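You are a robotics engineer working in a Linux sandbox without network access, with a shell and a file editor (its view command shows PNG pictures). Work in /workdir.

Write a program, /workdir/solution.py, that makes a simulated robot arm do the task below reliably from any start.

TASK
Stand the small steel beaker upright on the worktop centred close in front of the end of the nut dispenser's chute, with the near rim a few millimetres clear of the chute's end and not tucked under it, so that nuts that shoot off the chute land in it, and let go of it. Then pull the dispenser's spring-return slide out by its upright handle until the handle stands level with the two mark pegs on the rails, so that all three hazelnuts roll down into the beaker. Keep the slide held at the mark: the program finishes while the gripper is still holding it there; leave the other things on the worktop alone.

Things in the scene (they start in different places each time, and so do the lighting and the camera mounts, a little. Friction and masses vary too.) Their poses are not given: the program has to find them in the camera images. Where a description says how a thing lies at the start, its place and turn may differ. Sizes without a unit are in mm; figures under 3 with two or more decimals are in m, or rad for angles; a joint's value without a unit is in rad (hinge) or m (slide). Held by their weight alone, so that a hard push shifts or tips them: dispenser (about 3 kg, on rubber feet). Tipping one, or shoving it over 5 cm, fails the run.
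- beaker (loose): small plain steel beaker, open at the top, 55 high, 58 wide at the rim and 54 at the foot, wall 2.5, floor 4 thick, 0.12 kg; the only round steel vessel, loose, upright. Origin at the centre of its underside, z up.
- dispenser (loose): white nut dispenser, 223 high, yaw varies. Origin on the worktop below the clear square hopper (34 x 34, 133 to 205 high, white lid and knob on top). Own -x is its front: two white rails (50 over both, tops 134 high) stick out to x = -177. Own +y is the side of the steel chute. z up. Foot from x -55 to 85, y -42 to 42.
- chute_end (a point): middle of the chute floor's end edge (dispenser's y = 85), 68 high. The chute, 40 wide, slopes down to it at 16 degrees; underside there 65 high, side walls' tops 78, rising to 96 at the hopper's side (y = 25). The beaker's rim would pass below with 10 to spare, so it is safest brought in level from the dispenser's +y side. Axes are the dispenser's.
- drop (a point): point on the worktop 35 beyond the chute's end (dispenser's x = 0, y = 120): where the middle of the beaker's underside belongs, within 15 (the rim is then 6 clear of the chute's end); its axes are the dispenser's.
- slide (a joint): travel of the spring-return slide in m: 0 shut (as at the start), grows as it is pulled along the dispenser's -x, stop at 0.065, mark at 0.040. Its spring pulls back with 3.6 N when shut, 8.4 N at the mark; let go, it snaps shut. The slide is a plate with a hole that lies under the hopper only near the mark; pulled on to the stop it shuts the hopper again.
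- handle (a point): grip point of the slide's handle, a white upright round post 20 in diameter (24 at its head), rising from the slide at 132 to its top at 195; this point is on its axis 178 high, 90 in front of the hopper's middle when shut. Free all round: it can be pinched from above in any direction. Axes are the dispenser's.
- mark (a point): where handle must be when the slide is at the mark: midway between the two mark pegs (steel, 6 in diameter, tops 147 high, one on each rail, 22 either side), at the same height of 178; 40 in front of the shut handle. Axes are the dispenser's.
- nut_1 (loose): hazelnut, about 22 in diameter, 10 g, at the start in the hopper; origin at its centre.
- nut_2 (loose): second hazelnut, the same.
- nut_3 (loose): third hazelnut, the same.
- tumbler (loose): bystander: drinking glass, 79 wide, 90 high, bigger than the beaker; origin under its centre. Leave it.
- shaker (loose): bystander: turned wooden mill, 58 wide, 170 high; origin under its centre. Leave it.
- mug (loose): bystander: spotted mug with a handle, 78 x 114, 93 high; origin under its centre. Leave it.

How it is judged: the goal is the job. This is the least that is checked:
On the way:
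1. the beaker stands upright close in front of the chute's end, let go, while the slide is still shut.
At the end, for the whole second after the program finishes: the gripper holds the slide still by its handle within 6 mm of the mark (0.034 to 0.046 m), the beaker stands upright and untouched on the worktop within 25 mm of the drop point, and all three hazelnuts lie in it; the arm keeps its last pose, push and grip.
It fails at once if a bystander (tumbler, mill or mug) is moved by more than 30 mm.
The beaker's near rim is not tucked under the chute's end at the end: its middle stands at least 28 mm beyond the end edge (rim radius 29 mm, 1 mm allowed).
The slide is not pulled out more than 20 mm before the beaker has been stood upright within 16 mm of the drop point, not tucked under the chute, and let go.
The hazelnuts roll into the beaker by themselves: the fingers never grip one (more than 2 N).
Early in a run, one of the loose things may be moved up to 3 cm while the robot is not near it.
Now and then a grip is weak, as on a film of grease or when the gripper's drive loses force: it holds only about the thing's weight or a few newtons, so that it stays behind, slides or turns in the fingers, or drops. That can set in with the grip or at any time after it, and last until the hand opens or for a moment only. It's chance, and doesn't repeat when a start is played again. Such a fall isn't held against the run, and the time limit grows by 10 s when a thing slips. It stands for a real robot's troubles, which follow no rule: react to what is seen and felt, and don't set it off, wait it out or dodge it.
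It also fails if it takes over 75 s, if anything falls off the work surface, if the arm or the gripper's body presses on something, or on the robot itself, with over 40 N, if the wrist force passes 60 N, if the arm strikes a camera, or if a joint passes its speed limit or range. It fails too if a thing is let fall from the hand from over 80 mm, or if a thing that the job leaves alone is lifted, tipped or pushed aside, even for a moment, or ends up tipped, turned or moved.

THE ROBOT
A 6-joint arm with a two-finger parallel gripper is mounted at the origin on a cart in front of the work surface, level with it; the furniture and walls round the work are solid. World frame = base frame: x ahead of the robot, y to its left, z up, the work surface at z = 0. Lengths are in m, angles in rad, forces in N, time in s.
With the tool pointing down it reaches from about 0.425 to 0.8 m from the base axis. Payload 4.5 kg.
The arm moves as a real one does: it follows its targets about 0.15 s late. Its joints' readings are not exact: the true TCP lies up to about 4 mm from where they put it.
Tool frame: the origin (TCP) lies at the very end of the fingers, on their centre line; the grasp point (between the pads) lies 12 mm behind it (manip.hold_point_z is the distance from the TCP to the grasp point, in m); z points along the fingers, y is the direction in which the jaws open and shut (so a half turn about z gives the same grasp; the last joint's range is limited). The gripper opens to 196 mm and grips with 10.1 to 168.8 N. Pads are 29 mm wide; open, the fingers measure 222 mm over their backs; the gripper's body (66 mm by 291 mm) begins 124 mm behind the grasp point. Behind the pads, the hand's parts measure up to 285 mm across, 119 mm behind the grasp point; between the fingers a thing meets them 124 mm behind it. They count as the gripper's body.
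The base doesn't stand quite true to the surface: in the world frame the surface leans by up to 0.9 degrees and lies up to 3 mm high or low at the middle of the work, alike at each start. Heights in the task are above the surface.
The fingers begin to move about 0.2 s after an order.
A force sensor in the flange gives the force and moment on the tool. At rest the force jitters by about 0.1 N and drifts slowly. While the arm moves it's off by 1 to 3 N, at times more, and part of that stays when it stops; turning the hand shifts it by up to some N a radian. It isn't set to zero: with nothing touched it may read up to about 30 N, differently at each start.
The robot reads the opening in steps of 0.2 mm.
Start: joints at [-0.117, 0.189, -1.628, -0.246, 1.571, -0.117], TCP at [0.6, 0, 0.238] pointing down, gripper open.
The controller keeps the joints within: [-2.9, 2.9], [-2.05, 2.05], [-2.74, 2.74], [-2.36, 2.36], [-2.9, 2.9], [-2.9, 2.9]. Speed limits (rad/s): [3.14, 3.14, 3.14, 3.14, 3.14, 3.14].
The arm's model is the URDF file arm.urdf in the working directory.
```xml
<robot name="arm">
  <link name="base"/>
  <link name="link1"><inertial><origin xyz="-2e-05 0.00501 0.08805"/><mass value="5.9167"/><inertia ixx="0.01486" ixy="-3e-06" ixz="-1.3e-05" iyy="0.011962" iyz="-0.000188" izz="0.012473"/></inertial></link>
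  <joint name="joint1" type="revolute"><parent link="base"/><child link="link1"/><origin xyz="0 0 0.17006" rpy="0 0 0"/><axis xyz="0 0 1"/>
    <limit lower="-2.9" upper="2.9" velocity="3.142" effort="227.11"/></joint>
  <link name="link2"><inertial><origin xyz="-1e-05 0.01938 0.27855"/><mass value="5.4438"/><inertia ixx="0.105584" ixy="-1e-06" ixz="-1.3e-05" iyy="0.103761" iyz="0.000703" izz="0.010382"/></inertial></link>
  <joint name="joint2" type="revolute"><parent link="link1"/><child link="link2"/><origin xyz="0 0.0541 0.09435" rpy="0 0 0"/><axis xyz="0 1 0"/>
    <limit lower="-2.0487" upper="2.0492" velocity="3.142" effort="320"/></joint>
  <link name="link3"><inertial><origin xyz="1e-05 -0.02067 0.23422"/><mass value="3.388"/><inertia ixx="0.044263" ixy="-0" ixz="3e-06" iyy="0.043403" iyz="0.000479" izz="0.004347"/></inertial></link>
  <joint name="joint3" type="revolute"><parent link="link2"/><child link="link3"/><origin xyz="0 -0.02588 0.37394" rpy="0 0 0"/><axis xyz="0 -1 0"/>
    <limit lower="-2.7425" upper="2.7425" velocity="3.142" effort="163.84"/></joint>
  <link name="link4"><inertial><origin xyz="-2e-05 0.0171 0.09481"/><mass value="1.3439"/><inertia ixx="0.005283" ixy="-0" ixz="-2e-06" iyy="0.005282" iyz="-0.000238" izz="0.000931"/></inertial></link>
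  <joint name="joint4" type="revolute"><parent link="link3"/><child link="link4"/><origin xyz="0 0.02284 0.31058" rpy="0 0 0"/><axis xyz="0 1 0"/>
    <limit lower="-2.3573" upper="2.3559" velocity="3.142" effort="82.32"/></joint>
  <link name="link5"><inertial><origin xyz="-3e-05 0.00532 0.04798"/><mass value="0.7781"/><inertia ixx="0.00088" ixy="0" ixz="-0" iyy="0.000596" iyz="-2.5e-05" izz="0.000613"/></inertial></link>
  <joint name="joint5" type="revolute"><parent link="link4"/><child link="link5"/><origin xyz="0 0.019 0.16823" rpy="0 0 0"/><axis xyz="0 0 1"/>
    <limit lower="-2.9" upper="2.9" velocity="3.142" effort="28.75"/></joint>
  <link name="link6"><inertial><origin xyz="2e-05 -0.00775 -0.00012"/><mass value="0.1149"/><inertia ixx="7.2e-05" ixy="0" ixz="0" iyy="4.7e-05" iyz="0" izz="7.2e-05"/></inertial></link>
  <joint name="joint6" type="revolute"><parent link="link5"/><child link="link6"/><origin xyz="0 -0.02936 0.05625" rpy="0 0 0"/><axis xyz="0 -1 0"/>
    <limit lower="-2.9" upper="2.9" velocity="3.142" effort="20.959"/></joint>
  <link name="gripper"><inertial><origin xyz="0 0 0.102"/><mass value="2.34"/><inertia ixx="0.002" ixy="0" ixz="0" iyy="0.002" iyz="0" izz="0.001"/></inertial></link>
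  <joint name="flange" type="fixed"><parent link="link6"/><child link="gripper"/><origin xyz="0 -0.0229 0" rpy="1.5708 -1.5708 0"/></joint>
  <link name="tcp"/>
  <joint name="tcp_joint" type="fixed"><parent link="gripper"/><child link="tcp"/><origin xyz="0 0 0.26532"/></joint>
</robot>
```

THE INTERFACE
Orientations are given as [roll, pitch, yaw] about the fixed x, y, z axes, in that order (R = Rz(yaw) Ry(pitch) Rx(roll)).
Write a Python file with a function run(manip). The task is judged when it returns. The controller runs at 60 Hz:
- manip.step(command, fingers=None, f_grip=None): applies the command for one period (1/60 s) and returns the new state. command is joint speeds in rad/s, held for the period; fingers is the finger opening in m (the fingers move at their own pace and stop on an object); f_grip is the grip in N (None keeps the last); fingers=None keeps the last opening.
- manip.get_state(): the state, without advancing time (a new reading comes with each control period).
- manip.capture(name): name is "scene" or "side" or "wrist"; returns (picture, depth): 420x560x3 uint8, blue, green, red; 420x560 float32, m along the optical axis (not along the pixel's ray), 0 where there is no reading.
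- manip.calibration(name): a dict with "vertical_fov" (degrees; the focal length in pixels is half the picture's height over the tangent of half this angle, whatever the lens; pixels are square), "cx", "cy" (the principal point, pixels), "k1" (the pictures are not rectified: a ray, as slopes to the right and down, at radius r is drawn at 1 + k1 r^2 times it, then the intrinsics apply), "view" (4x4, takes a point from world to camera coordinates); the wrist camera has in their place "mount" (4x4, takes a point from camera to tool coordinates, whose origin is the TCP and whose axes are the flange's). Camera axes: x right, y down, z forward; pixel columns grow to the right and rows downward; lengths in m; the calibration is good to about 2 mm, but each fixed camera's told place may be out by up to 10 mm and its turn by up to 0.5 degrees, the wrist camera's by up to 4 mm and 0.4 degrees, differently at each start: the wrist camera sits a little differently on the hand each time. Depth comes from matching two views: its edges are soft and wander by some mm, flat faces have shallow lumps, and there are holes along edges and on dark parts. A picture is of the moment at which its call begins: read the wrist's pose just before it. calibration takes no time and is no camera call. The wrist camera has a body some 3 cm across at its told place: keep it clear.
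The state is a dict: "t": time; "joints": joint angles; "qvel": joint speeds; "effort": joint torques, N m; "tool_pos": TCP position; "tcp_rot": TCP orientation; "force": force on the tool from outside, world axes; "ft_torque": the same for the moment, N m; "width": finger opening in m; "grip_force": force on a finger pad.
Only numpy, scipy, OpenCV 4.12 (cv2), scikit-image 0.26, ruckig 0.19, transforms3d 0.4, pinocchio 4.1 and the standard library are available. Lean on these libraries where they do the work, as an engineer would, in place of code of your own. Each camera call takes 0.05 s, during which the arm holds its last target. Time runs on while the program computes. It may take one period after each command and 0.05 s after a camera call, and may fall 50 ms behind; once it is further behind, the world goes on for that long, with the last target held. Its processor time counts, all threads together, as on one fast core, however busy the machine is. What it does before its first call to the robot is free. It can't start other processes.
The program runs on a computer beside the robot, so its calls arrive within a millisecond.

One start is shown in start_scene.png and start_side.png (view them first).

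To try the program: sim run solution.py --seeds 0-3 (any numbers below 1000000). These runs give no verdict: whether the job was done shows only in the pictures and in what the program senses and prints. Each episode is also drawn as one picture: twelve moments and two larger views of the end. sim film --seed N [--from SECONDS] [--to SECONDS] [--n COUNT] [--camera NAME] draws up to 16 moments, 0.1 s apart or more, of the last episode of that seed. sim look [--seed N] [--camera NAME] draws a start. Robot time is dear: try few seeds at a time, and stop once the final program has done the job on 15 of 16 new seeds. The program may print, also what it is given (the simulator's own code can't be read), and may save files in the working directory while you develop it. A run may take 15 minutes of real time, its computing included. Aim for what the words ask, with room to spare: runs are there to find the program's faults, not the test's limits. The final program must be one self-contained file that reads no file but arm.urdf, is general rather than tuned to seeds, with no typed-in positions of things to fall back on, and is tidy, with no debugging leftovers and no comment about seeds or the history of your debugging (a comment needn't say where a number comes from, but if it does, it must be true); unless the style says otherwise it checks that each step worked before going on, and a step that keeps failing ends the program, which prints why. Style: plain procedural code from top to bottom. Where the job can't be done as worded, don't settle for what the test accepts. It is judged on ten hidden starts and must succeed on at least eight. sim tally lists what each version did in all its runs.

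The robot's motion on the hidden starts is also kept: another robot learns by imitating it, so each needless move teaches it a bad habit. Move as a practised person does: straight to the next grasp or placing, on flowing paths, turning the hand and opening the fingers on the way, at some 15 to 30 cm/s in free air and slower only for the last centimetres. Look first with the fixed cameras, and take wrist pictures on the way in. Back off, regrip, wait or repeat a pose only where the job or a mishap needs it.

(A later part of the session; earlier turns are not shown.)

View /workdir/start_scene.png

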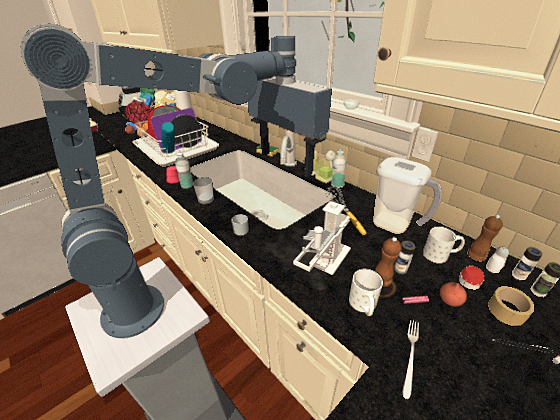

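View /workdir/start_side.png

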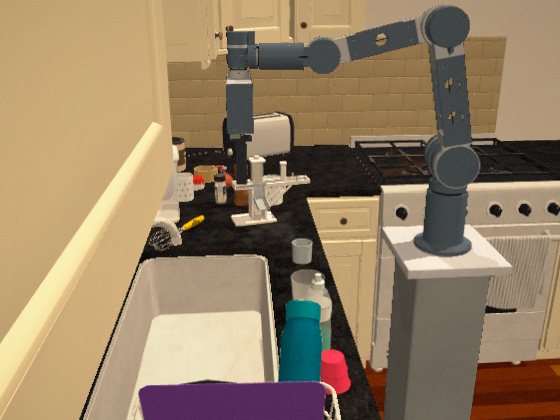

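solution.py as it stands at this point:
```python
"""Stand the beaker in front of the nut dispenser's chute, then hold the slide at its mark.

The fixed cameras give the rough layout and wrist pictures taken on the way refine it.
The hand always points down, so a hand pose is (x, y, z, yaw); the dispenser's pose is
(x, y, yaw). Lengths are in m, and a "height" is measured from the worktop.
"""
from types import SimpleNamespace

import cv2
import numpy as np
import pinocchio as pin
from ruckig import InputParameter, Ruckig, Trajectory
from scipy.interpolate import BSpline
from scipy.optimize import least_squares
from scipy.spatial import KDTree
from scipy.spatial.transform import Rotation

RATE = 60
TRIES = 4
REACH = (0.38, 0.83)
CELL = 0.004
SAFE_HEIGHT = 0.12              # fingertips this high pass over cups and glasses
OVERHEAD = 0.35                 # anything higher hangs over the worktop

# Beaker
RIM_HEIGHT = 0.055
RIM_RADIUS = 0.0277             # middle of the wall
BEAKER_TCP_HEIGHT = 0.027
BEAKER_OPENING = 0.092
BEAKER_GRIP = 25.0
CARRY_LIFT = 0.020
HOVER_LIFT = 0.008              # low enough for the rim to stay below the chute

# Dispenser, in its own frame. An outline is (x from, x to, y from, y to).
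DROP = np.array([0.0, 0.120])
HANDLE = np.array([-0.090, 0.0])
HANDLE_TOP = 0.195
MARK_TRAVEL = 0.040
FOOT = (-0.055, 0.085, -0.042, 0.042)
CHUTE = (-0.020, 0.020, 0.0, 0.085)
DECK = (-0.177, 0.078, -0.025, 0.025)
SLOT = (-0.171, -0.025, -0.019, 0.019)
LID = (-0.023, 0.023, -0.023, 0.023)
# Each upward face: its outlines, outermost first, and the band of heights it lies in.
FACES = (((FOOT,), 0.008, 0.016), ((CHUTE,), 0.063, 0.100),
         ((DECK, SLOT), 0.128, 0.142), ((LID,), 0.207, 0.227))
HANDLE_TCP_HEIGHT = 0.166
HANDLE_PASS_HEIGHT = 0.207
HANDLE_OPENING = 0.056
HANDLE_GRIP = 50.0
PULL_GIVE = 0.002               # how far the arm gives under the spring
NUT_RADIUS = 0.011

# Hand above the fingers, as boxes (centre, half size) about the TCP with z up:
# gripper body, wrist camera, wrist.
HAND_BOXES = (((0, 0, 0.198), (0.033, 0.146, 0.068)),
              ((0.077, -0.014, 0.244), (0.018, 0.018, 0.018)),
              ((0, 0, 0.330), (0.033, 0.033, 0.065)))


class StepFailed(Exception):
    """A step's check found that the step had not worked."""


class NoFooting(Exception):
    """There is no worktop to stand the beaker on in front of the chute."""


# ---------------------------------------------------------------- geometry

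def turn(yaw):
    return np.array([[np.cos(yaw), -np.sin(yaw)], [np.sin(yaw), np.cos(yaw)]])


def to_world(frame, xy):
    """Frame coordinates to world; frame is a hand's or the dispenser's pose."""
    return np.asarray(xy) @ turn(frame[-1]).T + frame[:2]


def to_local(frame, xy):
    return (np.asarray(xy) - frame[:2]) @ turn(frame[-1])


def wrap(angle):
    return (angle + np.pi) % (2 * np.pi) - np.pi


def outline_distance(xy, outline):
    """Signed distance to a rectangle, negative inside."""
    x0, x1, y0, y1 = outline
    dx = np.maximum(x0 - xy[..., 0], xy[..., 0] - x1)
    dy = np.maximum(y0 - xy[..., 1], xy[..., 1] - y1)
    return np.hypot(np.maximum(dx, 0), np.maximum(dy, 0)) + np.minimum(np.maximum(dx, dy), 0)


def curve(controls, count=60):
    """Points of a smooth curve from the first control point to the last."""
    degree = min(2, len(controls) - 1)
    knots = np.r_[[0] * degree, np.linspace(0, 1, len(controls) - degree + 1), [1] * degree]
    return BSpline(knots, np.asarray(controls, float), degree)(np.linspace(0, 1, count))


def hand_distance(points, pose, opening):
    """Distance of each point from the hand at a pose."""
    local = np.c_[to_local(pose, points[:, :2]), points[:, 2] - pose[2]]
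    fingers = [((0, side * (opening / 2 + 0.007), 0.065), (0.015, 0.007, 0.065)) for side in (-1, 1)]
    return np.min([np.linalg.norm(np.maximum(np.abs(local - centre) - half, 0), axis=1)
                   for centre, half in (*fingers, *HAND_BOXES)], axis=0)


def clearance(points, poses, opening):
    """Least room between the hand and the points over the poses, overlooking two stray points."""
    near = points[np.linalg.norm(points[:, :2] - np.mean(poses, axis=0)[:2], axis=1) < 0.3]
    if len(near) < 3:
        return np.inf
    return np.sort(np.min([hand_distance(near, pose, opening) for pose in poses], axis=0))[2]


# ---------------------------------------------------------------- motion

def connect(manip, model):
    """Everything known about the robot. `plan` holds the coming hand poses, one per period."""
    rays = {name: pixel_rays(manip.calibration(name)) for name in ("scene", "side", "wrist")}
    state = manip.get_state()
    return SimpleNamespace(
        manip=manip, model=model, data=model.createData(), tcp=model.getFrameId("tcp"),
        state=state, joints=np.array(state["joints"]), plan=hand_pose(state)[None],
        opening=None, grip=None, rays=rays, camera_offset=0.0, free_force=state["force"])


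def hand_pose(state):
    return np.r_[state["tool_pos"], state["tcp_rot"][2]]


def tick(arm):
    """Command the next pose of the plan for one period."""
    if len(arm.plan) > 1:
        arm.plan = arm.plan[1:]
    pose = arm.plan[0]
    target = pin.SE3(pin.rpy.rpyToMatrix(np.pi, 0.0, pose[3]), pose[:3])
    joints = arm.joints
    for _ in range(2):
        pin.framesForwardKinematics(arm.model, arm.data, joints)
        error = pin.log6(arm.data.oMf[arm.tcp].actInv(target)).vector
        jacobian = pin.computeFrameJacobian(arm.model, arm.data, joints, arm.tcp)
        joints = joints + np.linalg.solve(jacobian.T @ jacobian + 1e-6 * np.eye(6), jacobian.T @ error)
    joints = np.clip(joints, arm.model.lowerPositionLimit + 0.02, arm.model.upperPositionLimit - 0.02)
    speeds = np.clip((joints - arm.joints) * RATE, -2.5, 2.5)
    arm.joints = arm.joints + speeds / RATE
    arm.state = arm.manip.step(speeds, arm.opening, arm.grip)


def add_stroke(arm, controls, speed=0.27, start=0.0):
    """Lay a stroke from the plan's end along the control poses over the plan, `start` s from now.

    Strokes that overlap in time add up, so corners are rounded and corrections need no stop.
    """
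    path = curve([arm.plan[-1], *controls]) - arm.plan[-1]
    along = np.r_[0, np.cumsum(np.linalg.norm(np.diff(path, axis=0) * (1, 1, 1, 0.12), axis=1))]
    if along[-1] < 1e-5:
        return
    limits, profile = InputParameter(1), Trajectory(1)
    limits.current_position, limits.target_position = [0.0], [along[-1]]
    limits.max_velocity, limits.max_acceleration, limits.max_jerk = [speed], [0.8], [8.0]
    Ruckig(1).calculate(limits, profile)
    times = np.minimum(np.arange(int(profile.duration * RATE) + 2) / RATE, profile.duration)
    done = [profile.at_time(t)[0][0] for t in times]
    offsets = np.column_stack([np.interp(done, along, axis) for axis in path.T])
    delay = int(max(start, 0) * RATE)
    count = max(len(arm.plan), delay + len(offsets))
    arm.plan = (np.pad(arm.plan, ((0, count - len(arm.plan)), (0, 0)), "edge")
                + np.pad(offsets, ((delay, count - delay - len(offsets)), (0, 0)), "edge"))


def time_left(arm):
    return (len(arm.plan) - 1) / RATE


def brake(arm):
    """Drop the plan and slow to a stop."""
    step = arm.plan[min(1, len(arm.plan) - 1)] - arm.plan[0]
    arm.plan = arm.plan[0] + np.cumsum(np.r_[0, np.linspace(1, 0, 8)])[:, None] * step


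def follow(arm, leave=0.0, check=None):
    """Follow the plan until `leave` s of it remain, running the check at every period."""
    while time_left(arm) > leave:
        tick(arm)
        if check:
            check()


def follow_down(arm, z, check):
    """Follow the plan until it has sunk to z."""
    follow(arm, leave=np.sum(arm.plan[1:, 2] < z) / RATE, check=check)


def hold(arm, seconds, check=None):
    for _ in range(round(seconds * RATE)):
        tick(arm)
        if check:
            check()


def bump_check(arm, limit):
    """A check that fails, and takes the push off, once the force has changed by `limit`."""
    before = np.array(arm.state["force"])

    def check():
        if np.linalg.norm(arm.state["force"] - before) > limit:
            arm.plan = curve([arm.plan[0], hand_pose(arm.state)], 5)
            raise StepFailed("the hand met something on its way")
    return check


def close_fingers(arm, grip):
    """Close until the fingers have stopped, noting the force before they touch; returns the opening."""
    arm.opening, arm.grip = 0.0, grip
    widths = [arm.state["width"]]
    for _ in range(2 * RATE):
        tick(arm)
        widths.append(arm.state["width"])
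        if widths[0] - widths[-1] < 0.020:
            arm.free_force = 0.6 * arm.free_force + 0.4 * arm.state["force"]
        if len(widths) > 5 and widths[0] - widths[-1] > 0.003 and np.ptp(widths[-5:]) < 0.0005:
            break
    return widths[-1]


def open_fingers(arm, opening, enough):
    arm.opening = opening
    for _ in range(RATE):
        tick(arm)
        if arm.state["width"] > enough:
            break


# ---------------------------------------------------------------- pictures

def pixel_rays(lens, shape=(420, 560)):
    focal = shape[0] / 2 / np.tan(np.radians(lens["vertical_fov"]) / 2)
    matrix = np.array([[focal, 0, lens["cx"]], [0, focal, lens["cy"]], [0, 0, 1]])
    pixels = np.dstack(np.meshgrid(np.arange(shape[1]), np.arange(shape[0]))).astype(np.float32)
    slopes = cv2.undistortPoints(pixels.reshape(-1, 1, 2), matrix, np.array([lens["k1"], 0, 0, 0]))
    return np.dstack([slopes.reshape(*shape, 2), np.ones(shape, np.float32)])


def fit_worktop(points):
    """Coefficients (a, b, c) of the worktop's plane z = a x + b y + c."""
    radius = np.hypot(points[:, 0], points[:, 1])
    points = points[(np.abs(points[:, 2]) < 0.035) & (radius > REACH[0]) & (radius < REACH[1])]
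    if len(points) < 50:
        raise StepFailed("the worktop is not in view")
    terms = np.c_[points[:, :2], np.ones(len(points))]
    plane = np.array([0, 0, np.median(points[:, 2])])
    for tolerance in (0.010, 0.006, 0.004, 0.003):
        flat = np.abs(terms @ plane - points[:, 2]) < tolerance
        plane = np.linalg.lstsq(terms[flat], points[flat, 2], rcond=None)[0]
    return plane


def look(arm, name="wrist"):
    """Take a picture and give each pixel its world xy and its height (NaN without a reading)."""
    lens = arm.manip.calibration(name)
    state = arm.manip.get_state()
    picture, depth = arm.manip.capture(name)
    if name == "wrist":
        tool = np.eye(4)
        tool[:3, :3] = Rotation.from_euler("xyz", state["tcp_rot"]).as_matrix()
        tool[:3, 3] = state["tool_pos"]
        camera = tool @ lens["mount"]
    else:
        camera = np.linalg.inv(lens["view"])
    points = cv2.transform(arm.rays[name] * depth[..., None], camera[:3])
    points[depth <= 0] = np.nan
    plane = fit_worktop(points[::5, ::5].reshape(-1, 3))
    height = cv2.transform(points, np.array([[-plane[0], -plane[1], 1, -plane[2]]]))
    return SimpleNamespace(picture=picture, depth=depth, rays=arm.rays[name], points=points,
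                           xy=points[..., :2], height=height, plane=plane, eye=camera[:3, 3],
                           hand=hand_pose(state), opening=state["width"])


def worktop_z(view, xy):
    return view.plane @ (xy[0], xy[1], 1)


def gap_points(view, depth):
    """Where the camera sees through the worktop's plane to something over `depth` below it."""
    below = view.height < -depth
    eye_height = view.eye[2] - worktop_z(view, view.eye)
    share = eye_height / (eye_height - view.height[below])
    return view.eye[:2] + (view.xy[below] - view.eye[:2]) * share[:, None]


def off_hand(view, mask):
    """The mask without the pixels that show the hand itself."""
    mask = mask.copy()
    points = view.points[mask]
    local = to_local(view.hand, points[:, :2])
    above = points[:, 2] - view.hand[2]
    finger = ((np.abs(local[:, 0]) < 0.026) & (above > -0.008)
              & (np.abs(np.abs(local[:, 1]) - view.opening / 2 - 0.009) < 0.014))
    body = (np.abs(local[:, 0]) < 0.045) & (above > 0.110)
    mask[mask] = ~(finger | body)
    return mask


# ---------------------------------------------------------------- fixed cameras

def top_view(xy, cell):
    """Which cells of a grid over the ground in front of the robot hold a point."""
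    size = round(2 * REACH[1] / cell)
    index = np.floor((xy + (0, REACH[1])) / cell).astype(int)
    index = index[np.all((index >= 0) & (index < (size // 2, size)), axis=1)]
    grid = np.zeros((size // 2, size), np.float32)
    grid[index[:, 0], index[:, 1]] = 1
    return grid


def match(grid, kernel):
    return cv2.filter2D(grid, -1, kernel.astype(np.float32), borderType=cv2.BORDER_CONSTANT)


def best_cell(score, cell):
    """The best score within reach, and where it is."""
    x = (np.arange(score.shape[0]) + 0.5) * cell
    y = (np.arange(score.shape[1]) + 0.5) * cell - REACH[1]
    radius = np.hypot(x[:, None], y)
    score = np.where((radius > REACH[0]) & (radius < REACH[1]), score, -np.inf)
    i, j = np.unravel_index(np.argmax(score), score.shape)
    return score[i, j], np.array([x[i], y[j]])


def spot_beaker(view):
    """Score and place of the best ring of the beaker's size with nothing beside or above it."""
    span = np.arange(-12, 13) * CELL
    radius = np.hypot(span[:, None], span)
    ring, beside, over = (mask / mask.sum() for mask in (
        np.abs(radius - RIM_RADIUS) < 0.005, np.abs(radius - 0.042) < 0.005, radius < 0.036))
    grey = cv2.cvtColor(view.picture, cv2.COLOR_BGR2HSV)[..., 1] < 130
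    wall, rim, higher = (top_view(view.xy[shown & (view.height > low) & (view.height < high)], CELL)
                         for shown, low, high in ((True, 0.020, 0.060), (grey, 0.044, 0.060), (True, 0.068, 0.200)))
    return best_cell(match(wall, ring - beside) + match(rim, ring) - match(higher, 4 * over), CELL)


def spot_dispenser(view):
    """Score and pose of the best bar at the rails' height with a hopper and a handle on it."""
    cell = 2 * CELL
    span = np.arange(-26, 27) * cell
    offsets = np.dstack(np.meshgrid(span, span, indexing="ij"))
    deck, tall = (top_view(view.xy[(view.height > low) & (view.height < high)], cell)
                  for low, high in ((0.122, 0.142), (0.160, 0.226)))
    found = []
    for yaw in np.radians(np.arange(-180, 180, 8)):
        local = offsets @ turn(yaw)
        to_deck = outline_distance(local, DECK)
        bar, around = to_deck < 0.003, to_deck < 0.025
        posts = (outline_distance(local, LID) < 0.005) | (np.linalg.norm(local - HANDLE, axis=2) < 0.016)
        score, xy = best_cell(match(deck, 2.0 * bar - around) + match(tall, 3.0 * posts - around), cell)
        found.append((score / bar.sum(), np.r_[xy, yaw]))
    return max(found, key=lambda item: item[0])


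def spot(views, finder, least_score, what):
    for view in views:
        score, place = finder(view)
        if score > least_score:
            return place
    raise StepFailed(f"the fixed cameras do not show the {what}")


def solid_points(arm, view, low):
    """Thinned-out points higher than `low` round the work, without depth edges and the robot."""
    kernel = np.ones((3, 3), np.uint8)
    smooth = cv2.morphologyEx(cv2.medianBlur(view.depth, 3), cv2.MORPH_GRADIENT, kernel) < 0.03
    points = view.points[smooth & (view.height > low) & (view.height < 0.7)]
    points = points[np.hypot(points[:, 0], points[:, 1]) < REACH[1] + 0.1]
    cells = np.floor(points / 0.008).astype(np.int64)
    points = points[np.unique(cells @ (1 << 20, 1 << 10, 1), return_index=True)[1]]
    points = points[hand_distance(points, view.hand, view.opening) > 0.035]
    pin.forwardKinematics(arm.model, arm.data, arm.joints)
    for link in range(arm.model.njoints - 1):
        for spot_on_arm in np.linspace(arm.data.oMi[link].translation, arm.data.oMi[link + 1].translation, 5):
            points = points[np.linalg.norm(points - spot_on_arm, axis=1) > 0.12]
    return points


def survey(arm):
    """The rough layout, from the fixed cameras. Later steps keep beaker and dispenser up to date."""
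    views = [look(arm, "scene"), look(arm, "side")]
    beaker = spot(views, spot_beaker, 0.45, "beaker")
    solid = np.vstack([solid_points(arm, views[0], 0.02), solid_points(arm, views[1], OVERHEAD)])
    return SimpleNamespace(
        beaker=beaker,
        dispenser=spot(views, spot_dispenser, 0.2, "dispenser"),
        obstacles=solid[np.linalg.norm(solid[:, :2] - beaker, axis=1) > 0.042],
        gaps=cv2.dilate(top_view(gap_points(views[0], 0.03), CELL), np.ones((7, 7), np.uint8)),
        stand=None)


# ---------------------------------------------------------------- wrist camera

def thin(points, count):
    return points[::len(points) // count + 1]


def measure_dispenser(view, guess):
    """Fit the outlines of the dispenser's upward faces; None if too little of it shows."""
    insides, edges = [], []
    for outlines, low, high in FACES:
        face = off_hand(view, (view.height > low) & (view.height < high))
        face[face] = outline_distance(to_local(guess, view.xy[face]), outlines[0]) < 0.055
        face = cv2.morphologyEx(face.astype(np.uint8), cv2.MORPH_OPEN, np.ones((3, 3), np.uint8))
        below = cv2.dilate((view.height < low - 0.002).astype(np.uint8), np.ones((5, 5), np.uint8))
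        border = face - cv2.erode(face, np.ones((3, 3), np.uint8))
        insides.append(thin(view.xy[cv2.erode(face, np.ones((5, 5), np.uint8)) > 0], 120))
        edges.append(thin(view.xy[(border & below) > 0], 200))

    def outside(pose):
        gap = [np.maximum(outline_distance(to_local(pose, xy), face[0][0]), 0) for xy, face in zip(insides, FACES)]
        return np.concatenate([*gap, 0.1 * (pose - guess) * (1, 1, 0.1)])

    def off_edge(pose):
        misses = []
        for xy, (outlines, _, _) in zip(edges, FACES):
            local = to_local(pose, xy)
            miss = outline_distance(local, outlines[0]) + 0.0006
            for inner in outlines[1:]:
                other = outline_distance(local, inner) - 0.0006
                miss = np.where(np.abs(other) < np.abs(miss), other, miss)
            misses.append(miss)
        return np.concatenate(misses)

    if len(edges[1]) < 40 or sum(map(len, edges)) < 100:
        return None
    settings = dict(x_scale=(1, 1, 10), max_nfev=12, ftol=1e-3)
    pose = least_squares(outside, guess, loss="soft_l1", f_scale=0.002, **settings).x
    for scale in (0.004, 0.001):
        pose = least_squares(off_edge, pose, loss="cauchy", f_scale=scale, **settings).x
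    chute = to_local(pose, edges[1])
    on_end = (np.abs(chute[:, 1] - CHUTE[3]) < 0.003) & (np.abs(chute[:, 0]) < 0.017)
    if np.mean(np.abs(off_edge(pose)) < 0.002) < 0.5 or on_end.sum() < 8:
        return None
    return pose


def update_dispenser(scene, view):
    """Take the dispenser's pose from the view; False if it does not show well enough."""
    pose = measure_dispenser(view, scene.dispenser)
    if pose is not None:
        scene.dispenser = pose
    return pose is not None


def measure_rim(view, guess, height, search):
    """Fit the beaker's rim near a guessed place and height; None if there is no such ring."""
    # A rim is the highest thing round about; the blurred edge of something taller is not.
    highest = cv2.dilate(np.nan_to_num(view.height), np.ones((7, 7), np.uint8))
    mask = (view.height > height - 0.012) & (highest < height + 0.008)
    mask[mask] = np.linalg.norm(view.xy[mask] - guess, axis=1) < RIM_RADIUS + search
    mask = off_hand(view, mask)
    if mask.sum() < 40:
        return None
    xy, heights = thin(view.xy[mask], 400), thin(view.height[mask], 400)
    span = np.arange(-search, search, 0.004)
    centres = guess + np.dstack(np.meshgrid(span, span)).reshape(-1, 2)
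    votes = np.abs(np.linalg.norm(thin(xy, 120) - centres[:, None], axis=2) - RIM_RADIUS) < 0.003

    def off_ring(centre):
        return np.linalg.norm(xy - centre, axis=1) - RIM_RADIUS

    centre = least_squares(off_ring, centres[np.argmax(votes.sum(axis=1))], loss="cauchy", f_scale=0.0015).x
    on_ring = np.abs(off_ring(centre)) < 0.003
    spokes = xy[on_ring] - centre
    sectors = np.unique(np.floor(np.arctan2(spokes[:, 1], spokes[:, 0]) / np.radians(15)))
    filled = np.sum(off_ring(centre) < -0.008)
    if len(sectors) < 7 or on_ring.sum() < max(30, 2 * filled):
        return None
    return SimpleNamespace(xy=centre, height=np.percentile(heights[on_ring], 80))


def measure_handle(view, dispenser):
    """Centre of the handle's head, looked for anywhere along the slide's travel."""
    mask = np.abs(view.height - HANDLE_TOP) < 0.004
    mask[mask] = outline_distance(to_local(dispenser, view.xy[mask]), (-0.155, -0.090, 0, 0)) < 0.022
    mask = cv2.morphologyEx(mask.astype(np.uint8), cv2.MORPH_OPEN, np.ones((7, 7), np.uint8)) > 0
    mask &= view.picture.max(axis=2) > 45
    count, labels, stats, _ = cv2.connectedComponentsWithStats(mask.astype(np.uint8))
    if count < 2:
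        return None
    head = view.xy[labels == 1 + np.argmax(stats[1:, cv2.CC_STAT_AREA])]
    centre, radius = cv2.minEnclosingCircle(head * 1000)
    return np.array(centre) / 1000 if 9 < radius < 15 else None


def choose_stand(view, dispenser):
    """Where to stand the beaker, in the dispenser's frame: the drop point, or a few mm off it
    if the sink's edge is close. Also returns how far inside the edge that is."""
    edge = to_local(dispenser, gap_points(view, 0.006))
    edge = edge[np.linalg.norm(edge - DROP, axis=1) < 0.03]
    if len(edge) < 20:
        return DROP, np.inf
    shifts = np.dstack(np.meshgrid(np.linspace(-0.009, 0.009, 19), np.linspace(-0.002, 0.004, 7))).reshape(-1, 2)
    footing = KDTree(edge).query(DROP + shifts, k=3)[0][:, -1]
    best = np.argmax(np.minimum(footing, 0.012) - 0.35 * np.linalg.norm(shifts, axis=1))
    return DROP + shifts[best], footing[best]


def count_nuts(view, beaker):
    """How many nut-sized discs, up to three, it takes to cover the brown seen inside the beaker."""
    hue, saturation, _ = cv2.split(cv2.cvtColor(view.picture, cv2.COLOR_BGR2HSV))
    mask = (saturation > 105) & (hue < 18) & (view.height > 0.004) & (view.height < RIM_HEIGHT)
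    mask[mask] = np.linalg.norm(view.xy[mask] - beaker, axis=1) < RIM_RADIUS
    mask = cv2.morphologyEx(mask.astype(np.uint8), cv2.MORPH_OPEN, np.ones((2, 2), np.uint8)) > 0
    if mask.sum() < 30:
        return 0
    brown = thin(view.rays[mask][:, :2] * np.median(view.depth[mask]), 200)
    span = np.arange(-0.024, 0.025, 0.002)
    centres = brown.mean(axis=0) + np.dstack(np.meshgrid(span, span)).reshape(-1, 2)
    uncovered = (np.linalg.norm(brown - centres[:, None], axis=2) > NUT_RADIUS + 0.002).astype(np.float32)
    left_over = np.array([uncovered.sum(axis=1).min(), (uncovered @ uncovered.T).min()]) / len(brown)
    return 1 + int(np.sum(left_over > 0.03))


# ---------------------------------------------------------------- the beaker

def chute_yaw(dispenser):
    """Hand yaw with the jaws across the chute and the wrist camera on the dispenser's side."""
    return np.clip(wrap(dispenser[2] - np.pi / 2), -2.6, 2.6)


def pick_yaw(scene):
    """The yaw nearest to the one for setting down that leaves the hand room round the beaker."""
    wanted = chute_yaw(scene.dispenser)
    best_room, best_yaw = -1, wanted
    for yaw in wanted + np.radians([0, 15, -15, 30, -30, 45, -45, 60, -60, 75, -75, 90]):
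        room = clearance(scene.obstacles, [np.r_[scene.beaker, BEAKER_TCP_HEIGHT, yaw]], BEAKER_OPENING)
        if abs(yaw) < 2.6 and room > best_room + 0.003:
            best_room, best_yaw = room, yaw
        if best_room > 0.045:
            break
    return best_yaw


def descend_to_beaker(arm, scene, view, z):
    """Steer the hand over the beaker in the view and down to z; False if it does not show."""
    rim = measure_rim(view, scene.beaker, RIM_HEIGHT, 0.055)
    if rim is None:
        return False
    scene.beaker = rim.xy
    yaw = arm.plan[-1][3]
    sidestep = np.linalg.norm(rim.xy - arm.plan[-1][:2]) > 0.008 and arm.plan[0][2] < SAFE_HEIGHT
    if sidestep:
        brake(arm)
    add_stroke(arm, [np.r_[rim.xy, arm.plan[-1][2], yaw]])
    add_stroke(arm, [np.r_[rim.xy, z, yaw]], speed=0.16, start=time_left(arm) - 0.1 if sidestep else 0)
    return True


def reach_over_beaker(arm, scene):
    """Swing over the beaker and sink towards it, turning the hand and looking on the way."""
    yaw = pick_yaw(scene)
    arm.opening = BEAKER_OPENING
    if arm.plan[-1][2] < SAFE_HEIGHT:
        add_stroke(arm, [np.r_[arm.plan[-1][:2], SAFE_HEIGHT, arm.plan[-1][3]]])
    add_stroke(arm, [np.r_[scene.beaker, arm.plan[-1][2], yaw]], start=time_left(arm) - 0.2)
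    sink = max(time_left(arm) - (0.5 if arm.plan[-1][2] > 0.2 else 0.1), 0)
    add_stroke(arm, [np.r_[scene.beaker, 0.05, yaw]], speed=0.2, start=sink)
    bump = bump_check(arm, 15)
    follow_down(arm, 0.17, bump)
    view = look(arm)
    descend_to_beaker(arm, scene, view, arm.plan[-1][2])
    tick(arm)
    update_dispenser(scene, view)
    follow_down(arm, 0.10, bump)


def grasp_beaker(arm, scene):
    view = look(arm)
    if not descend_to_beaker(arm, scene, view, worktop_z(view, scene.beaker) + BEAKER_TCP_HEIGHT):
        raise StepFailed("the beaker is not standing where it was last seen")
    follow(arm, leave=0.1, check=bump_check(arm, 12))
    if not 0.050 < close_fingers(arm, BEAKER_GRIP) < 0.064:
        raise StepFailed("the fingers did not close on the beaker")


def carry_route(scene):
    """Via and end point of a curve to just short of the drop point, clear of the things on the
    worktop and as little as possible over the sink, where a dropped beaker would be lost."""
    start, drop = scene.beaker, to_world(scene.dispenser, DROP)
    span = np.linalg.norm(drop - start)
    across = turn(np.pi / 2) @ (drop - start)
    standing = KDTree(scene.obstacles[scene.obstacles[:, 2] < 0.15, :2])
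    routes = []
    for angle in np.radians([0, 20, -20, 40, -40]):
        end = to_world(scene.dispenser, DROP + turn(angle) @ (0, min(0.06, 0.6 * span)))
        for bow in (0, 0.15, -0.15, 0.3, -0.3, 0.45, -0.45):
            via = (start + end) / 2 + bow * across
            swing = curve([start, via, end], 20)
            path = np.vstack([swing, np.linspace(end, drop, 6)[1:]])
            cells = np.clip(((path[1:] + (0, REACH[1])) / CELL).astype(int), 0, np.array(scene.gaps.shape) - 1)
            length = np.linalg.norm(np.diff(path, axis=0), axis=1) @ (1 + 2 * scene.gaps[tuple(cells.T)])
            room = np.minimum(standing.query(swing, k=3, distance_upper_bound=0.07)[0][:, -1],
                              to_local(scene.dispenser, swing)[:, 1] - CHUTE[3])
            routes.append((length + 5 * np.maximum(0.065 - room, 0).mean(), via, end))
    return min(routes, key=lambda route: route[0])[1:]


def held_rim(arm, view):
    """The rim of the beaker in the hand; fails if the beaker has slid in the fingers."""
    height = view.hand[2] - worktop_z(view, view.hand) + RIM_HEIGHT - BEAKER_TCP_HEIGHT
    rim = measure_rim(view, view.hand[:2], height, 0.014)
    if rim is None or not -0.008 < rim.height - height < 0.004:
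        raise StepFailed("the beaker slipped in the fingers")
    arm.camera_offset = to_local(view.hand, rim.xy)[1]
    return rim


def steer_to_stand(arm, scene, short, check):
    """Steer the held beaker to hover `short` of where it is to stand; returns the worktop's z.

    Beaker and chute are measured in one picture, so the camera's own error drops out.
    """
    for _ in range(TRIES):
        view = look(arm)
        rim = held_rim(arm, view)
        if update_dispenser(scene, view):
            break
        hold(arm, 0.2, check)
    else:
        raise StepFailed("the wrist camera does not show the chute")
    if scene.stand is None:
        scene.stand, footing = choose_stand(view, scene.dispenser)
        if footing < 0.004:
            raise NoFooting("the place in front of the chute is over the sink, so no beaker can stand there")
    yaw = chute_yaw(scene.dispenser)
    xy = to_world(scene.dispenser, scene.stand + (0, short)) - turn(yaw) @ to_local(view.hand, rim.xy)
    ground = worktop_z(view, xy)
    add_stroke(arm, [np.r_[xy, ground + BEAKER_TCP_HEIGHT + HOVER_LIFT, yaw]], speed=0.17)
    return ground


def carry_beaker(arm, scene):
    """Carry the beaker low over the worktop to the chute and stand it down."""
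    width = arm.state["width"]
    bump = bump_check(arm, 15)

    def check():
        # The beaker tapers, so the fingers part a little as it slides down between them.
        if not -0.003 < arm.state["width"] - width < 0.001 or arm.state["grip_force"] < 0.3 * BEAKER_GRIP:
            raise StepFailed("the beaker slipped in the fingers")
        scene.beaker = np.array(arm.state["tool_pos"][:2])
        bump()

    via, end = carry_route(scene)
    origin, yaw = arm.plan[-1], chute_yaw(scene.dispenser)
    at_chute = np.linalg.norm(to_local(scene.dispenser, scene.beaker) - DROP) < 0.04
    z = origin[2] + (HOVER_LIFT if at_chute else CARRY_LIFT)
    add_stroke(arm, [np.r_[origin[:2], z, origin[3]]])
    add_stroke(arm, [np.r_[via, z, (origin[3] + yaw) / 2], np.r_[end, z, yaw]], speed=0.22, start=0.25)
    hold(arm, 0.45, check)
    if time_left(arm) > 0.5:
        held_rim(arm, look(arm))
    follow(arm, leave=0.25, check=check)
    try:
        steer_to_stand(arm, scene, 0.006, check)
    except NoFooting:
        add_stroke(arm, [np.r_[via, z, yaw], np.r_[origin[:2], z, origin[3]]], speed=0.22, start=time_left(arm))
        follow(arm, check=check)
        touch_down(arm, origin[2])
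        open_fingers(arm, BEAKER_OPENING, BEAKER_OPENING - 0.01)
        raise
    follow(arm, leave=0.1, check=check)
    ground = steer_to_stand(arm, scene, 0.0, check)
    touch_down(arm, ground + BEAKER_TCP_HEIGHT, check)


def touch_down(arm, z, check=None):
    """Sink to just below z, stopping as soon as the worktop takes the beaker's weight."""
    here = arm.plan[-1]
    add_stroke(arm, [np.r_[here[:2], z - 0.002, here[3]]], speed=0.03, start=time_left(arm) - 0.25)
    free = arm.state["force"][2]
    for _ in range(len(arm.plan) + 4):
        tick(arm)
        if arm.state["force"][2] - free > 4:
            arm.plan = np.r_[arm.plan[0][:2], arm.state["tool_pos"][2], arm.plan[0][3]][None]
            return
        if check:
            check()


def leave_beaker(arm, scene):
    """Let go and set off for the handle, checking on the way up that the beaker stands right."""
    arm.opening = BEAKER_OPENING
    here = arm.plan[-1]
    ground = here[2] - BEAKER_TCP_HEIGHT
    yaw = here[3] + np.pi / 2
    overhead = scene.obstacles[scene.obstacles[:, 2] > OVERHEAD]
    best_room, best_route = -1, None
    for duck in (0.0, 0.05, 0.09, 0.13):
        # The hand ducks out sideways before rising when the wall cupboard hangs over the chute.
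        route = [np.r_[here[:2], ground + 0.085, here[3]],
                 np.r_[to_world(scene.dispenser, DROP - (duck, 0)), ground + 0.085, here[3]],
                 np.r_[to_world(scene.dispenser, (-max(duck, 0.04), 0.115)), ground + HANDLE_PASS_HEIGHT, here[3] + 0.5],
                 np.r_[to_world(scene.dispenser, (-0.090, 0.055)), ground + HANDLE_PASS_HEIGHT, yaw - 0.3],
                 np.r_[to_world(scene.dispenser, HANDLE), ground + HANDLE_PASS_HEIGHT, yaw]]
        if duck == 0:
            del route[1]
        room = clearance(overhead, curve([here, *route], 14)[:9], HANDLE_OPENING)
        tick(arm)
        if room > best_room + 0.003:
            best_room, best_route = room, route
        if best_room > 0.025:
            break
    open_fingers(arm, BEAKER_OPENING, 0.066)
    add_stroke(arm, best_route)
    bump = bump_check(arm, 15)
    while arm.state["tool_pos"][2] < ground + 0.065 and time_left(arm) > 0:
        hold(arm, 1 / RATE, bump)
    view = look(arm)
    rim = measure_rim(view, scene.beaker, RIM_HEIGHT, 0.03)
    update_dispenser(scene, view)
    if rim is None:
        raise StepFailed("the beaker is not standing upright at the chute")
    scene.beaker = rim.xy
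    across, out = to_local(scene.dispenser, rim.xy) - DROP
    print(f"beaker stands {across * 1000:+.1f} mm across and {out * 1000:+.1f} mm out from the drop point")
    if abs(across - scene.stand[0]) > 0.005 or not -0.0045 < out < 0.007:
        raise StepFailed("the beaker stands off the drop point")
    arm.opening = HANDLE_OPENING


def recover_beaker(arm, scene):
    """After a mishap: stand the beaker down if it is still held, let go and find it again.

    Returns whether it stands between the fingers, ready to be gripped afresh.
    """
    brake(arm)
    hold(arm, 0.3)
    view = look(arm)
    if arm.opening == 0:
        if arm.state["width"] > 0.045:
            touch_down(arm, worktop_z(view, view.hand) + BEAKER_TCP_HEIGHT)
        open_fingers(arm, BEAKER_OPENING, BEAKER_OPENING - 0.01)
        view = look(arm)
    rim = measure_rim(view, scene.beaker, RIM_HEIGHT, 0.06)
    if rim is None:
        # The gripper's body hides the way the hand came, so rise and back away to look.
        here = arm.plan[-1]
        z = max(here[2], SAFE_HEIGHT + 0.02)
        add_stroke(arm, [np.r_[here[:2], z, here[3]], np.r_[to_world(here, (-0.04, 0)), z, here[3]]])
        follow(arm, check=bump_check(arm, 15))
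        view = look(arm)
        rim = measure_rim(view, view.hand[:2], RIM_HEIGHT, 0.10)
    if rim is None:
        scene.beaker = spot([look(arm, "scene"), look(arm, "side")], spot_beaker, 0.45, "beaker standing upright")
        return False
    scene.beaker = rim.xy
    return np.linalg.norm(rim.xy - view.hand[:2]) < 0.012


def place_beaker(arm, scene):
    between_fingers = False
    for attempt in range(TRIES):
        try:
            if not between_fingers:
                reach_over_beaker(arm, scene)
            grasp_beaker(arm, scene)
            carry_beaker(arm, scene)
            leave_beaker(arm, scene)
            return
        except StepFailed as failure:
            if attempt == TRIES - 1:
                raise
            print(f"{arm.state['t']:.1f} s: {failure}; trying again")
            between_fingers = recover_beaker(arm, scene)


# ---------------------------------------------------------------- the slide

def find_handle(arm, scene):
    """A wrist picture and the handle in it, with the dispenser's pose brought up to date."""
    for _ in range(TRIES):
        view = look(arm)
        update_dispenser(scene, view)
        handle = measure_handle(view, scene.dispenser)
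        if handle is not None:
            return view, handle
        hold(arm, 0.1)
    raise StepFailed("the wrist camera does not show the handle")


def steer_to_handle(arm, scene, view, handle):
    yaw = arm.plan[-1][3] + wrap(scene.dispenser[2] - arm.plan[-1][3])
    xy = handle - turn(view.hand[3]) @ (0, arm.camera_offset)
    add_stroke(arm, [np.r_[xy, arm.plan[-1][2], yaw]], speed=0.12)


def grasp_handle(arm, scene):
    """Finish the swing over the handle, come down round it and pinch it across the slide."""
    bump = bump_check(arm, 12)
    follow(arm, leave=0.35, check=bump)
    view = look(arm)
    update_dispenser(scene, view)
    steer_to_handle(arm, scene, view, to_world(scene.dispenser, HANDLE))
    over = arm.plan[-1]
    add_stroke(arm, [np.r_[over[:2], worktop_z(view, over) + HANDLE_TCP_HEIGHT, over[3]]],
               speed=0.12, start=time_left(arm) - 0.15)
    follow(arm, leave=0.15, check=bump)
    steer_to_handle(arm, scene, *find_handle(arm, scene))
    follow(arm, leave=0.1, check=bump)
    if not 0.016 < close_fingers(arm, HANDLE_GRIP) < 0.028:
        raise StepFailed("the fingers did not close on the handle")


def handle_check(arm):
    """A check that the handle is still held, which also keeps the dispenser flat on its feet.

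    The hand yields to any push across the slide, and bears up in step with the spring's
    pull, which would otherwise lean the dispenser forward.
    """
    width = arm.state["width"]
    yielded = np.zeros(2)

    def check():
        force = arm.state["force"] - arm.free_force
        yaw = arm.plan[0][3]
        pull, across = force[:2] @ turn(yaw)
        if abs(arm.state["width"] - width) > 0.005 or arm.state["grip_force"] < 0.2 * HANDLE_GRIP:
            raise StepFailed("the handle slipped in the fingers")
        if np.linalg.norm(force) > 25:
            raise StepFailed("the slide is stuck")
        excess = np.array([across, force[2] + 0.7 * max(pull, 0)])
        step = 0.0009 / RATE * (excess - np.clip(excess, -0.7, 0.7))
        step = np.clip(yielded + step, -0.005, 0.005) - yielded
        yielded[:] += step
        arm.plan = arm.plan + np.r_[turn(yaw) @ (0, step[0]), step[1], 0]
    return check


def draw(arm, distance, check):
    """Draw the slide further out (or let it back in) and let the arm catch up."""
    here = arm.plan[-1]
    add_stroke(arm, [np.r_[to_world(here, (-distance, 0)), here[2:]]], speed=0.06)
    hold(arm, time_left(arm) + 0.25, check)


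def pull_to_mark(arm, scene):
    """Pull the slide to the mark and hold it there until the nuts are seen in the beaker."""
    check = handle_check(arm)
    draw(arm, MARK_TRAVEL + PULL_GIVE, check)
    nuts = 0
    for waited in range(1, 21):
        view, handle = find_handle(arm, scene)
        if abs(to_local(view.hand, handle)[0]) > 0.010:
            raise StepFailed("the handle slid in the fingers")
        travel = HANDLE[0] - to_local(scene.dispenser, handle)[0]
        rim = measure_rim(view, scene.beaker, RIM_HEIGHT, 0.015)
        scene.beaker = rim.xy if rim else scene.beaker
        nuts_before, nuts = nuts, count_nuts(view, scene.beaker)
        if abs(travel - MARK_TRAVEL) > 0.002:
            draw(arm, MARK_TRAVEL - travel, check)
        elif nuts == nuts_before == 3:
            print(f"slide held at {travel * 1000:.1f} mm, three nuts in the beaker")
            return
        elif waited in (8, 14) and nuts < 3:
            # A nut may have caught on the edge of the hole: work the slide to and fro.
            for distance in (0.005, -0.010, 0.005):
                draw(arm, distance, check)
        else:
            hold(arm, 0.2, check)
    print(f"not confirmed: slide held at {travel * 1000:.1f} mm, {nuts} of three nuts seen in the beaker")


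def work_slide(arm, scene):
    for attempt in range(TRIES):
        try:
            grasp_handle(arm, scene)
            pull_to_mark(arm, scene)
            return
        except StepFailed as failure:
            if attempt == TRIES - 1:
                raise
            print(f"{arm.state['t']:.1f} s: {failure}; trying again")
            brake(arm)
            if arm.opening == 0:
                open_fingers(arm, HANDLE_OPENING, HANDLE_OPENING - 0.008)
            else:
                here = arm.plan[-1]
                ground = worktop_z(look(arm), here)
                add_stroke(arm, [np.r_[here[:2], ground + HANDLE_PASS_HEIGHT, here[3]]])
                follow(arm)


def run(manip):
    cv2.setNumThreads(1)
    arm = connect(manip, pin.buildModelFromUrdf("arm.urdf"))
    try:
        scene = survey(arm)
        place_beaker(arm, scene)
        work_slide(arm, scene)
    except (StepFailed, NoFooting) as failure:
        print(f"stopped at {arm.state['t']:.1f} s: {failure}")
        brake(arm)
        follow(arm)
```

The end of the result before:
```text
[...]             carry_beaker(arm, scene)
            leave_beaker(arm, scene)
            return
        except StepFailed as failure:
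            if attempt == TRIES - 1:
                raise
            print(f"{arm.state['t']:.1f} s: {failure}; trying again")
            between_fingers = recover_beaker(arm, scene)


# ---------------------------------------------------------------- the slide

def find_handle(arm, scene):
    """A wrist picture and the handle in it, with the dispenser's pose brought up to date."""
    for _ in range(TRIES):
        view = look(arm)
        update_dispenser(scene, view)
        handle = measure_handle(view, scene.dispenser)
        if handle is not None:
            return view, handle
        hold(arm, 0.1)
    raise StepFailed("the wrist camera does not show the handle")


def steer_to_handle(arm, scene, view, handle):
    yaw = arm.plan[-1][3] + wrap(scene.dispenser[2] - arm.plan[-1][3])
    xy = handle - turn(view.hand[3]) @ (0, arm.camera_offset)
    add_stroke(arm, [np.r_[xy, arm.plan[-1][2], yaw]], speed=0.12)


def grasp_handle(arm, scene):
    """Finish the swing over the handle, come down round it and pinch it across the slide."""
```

```bash
cd /workdir; python - <<'E'
s=open('solution.py').read()
def rep(a,b):
    global s
    assert s.count(a)==1,a
    s=s.replace(a,b)
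rep("scene.stand, footing = choose_stand","stand, footing = choose_stand")
rep('''so no beaker can stand there")
''','''so no beaker can stand there")
        scene.stand = stand
''')
rep('''    """Carry the beaker low over the worktop to the chute and stand it down."""''','''    """Carry the beaker low to the chute and stand it down; returns the worktop's z there."""''')
rep('''    except NoFooting:
        add_stroke''','''    except NoFooting:
        # Put the beaker back where it stood before giving up.
        add_stroke''')
rep('''    touch_down(arm, ground + BEAKER_TCP_HEIGHT, check)
''','''    touch_down(arm, ground + BEAKER_TCP_HEIGHT, check)
    return ground
''')
a=s.index("def leave_beaker");b=s.index("    open_fingers(arm, BEAKER_OPENING, 0.066)")
s=s[:a]+'''def handle_route(scene, here, ground):
    """Control poses from the beaker up and over to the handle, with a quarter turn on the way.

    The hand ducks out sideways before it rises if the wall cupboard hangs over the chute.
    """
    overhead = scene.obstacles[scene.obstacles[:, 2] > OVERHEAD]
    low, high = ground + 0.085, ground + HANDLE_PASS_HEIGHT
    yaw = here[3] + np.pi / 2
    best_room, best_route = -1, None
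    for duck in (0.0, 0.05, 0.09, 0.13):
        route = [np.r_[here[:2], low, here[3]]]
        if duck:
            route.append(np.r_[to_world(scene.dispenser, DROP - (duck, 0)), low, here[3]])
        route += [np.r_[to_world(scene.dispenser, DROP - (max(duck, 0.04), 0.005)), high, here[3] + 0.5],
                  np.r_[to_world(scene.dispenser, HANDLE + (0, 0.055)), high, yaw - 0.3],
                  np.r_[to_world(scene.dispenser, HANDLE), high, yaw]]
        room = clearance(overhead, curve([here, *route], 14)[:9], HANDLE_OPENING)
        if room > best_room + 0.003:
            best_room, best_route = room, route
        if best_room > 0.025:
            break
    return best_route


def leave_beaker(arm, scene, ground):
    """Let go and set off for the handle, checking on the way up that the beaker stands right."""
    arm.opening = BEAKER_OPENING
    tick(arm)
    route = handle_route(scene, arm.plan[-1], ground)
'''+s[b:]
rep("add_stroke(arm, best_route)","add_stroke(arm, route)")
rep('''            carry_beaker(arm, scene)
            leave_beaker(arm, scene)
''','''            ground = carry_beaker(arm, scene)
            leave_beaker(arm, scene, ground)
''')
rep("outlines[0]) + 0.0006","outlines[0]) + EDGE_INSET")
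rep("inner) - 0.0006","inner) - EDGE_INSET")
rep("HANDLE_TCP_HEIGHT = 0.166\n","EDGE_INSET = 0.0006             # a face's last pixels lie about this far inside its edge\nHANDLE_TCP_HEIGHT = 0.166\n")
rep('''def grasp_beaker(arm, scene):
''','''def grasp_beaker(arm, scene):
    """Take a last look, in case the beaker has been moved, then come down round it and grip."""
''')
rep('''def place_beaker(arm, scene):
''','''def place_beaker(arm, scene):
    """First half of the job, tried again from wherever a mishap leaves the beaker."""
''')
rep('''def work_slide(arm, scene):
''','''def work_slide(arm, scene):
    """Second half of the job, tried again if the handle is missed or slips."""
''')
rep('''def steer_to_handle(arm, scene, view, handle):
''','''def steer_to_handle(arm, scene, view, handle):
    """Centre the jaws on the handle, allowing for the camera's offset as seen on the held beaker."""
''')
rep('''def spot(views, finder, least_score, what):
''','''def spot(views, finder, least_score, what):
    """The place found in the first view that shows the thing clearly."""
''')
rep("    settings = dict(x_scale","    # First draw the faces' points inside their outlines, then fit the edges.\n    settings = dict(x_scale")
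open('solution.py','w').write(s)
E
awk 'length>120' solution.py; python -m pyflakes solution.py 2>/dev/null; sim run solution.py --seeds 100-115 | tee /tmp/f.txt | grep -v drawn
```

```text
seed 100: ran (12.7 s, 0.6 s of it while the program computed)
  peaks (forces smoothed over 0.04 s; joint_speed as a share of its limit): {'wrist_N': 10.17, 'joint_speed': 0.63}
  printed:
    beaker stands +0.3 mm across and -0.3 mm out from the drop point
    slide held at 40.6 mm, three nuts in the beaker
seed 101: ran (12.97 s, 0.42 s of it while the program computed)
  peaks (forces smoothed over 0.04 s; joint_speed as a share of its limit): {'wrist_N': 10.59, 'joint_speed': 0.62}
  printed:
    beaker stands +1.8 mm across and -0.4 mm out from the drop point
    slide held at 40.6 mm, three nuts in the beaker
seed 102: ran (11.69 s, 0.41 s of it while the program computed)
  peaks (forces smoothed over 0.04 s; joint_speed as a share of its limit): {'wrist_N': 10.94, 'joint_speed': 0.64}
  printed:
    beaker stands -8.0 mm across and -4.1 mm out from the drop point
    slide held at 40.4 mm, three nuts in the beaker
seed 103: ran (10.69 s, 0.41 s of it while the program computed)
  peaks (forces smoothed over 0.04 s; joint_speed as a share of its limit): {'wrist_N': 10.59, 'joint_speed': 0.66}
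  printed:
    beaker stands +1.2 mm across and -1.7 mm out from the drop point
    slide held at 40.2 mm, three nuts in the beaker
seed 104: ran (19.47 s, 0.47 s of it while the program computed)
  peaks (forces smoothed over 0.04 s; joint_speed as a share of its limit): {'wrist_N': 12.34, 'joint_speed': 0.61}
  printed:
    beaker stands +2.7 mm across and -2.6 mm out from the drop point
    not confirmed: slide held at 39.3 mm, 0 of three nuts seen in the beaker
seed 105: ran (11.68 s, 0.45 s of it while the program computed)
  peaks (forces smoothed over 0.04 s; joint_speed as a share of its limit): {'wrist_N': 10.53, 'joint_speed': 0.63}
  printed:
    beaker stands +2.4 mm across and -0.3 mm out from the drop point
    slide held at 40.2 mm, three nuts in the beaker
seed 106: ran (11.44 s, 0.38 s of it while the program computed)
  peaks (forces smoothed over 0.04 s; joint_speed as a share of its limit): {'wrist_N': 10.69, 'joint_speed': 0.63}
  printed:
    beaker stands +2.0 mm across and -0.6 mm out from the drop point
    slide held at 39.7 mm, three nuts in the beaker
seed 107: ran (11.47 s, 0.39 s of it while the program computed)
  peaks (forces smoothed over 0.04 s; joint_speed as a share of its limit): {'wrist_N': 10.18, 'joint_speed': 0.64}
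  printed:
    beaker stands +1.5 mm across and -1.5 mm out from the drop point
    slide held at 38.4 mm, three nuts in the beaker
seed 108: ran (11.97 s, 0.5 s of it while the program computed)
  peaks (forces smoothed over 0.04 s; joint_speed as a share of its limit): {'wrist_N': 11.22, 'joint_speed': 0.63}
  printed:
    beaker stands +1.5 mm across and -1.0 mm out from the drop point
    slide held at 39.9 mm, three nuts in the beaker
seed 109: ran (11.57 s, 0.4 s of it while the program computed)
  peaks (forces smoothed over 0.04 s; joint_speed as a share of its limit): {'wrist_N': 12.03, 'joint_speed': 0.65}
  printed:
    beaker stands +2.0 mm across and -1.5 mm out from the drop point
    slide held at 39.1 mm, three nuts in the beaker
seed 110: ran (8.87 s, 0.65 s of it while the program computed)
  peaks (forces smoothed over 0.04 s; joint_speed as a share of its limit): {'wrist_N': 14.0, 'joint_speed': 0.57}
  printed:
    stopped at 7.4 s: the place in front of the chute is over the sink, so no beaker can stand there
seed 111: ran (12.12 s, 0.32 s of it while the program computed)
  peaks (forces smoothed over 0.04 s; joint_speed as a share of its limit): {'wrist_N': 10.26, 'joint_speed': 0.63}
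  printed:
    beaker stands +1.7 mm across and -1.0 mm out from the drop point
    slide held at 39.5 mm, three nuts in the beaker
seed 112: ran (12.97 s, 0.36 s of it while the program computed)
  peaks (forces smoothed over 0.04 s; joint_speed as a share of its limit): {'wrist_N': 10.75, 'joint_speed': 0.62}
  printed:
    beaker stands +2.4 mm across and -0.4 mm out from the drop point
    slide held at 39.7 mm, three nuts in the beaker
seed 113: ran (11.91 s, 0.28 s of it while the program computed)
  peaks (forces smoothed over 0.04 s; joint_speed as a share of its limit): {'wrist_N': 12.27, 'joint_speed': 0.63}
  printed:
    beaker stands +1.9 mm across and -1.9 mm out from the drop point
    slide held at 38.8 mm, three nuts in the beaker
seed 114: ran (10.99 s, 0.33 s of it while the program computed)
  peaks (forces smoothed over 0.04 s; joint_speed as a share of its limit): {'wrist_N': 9.89, 'joint_speed': 0.64}
  printed:
    beaker stands +1.2 mm across and -1.7 mm out from the drop point
    slide held at 38.6 mm, three nuts in the beaker
seed 115: ran (11.17 s, 0.28 s of it while the program computed)
  peaks (forces smoothed over 0.04 s; joint_speed as a share of its limit): {'wrist_N': 10.43, 'joint_speed': 0.64}
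  printed:
    beaker stands +1.6 mm across and -1.9 mm out from the drop point
    slide held at 39.2 mm, three nuts in the beaker
16 run
```

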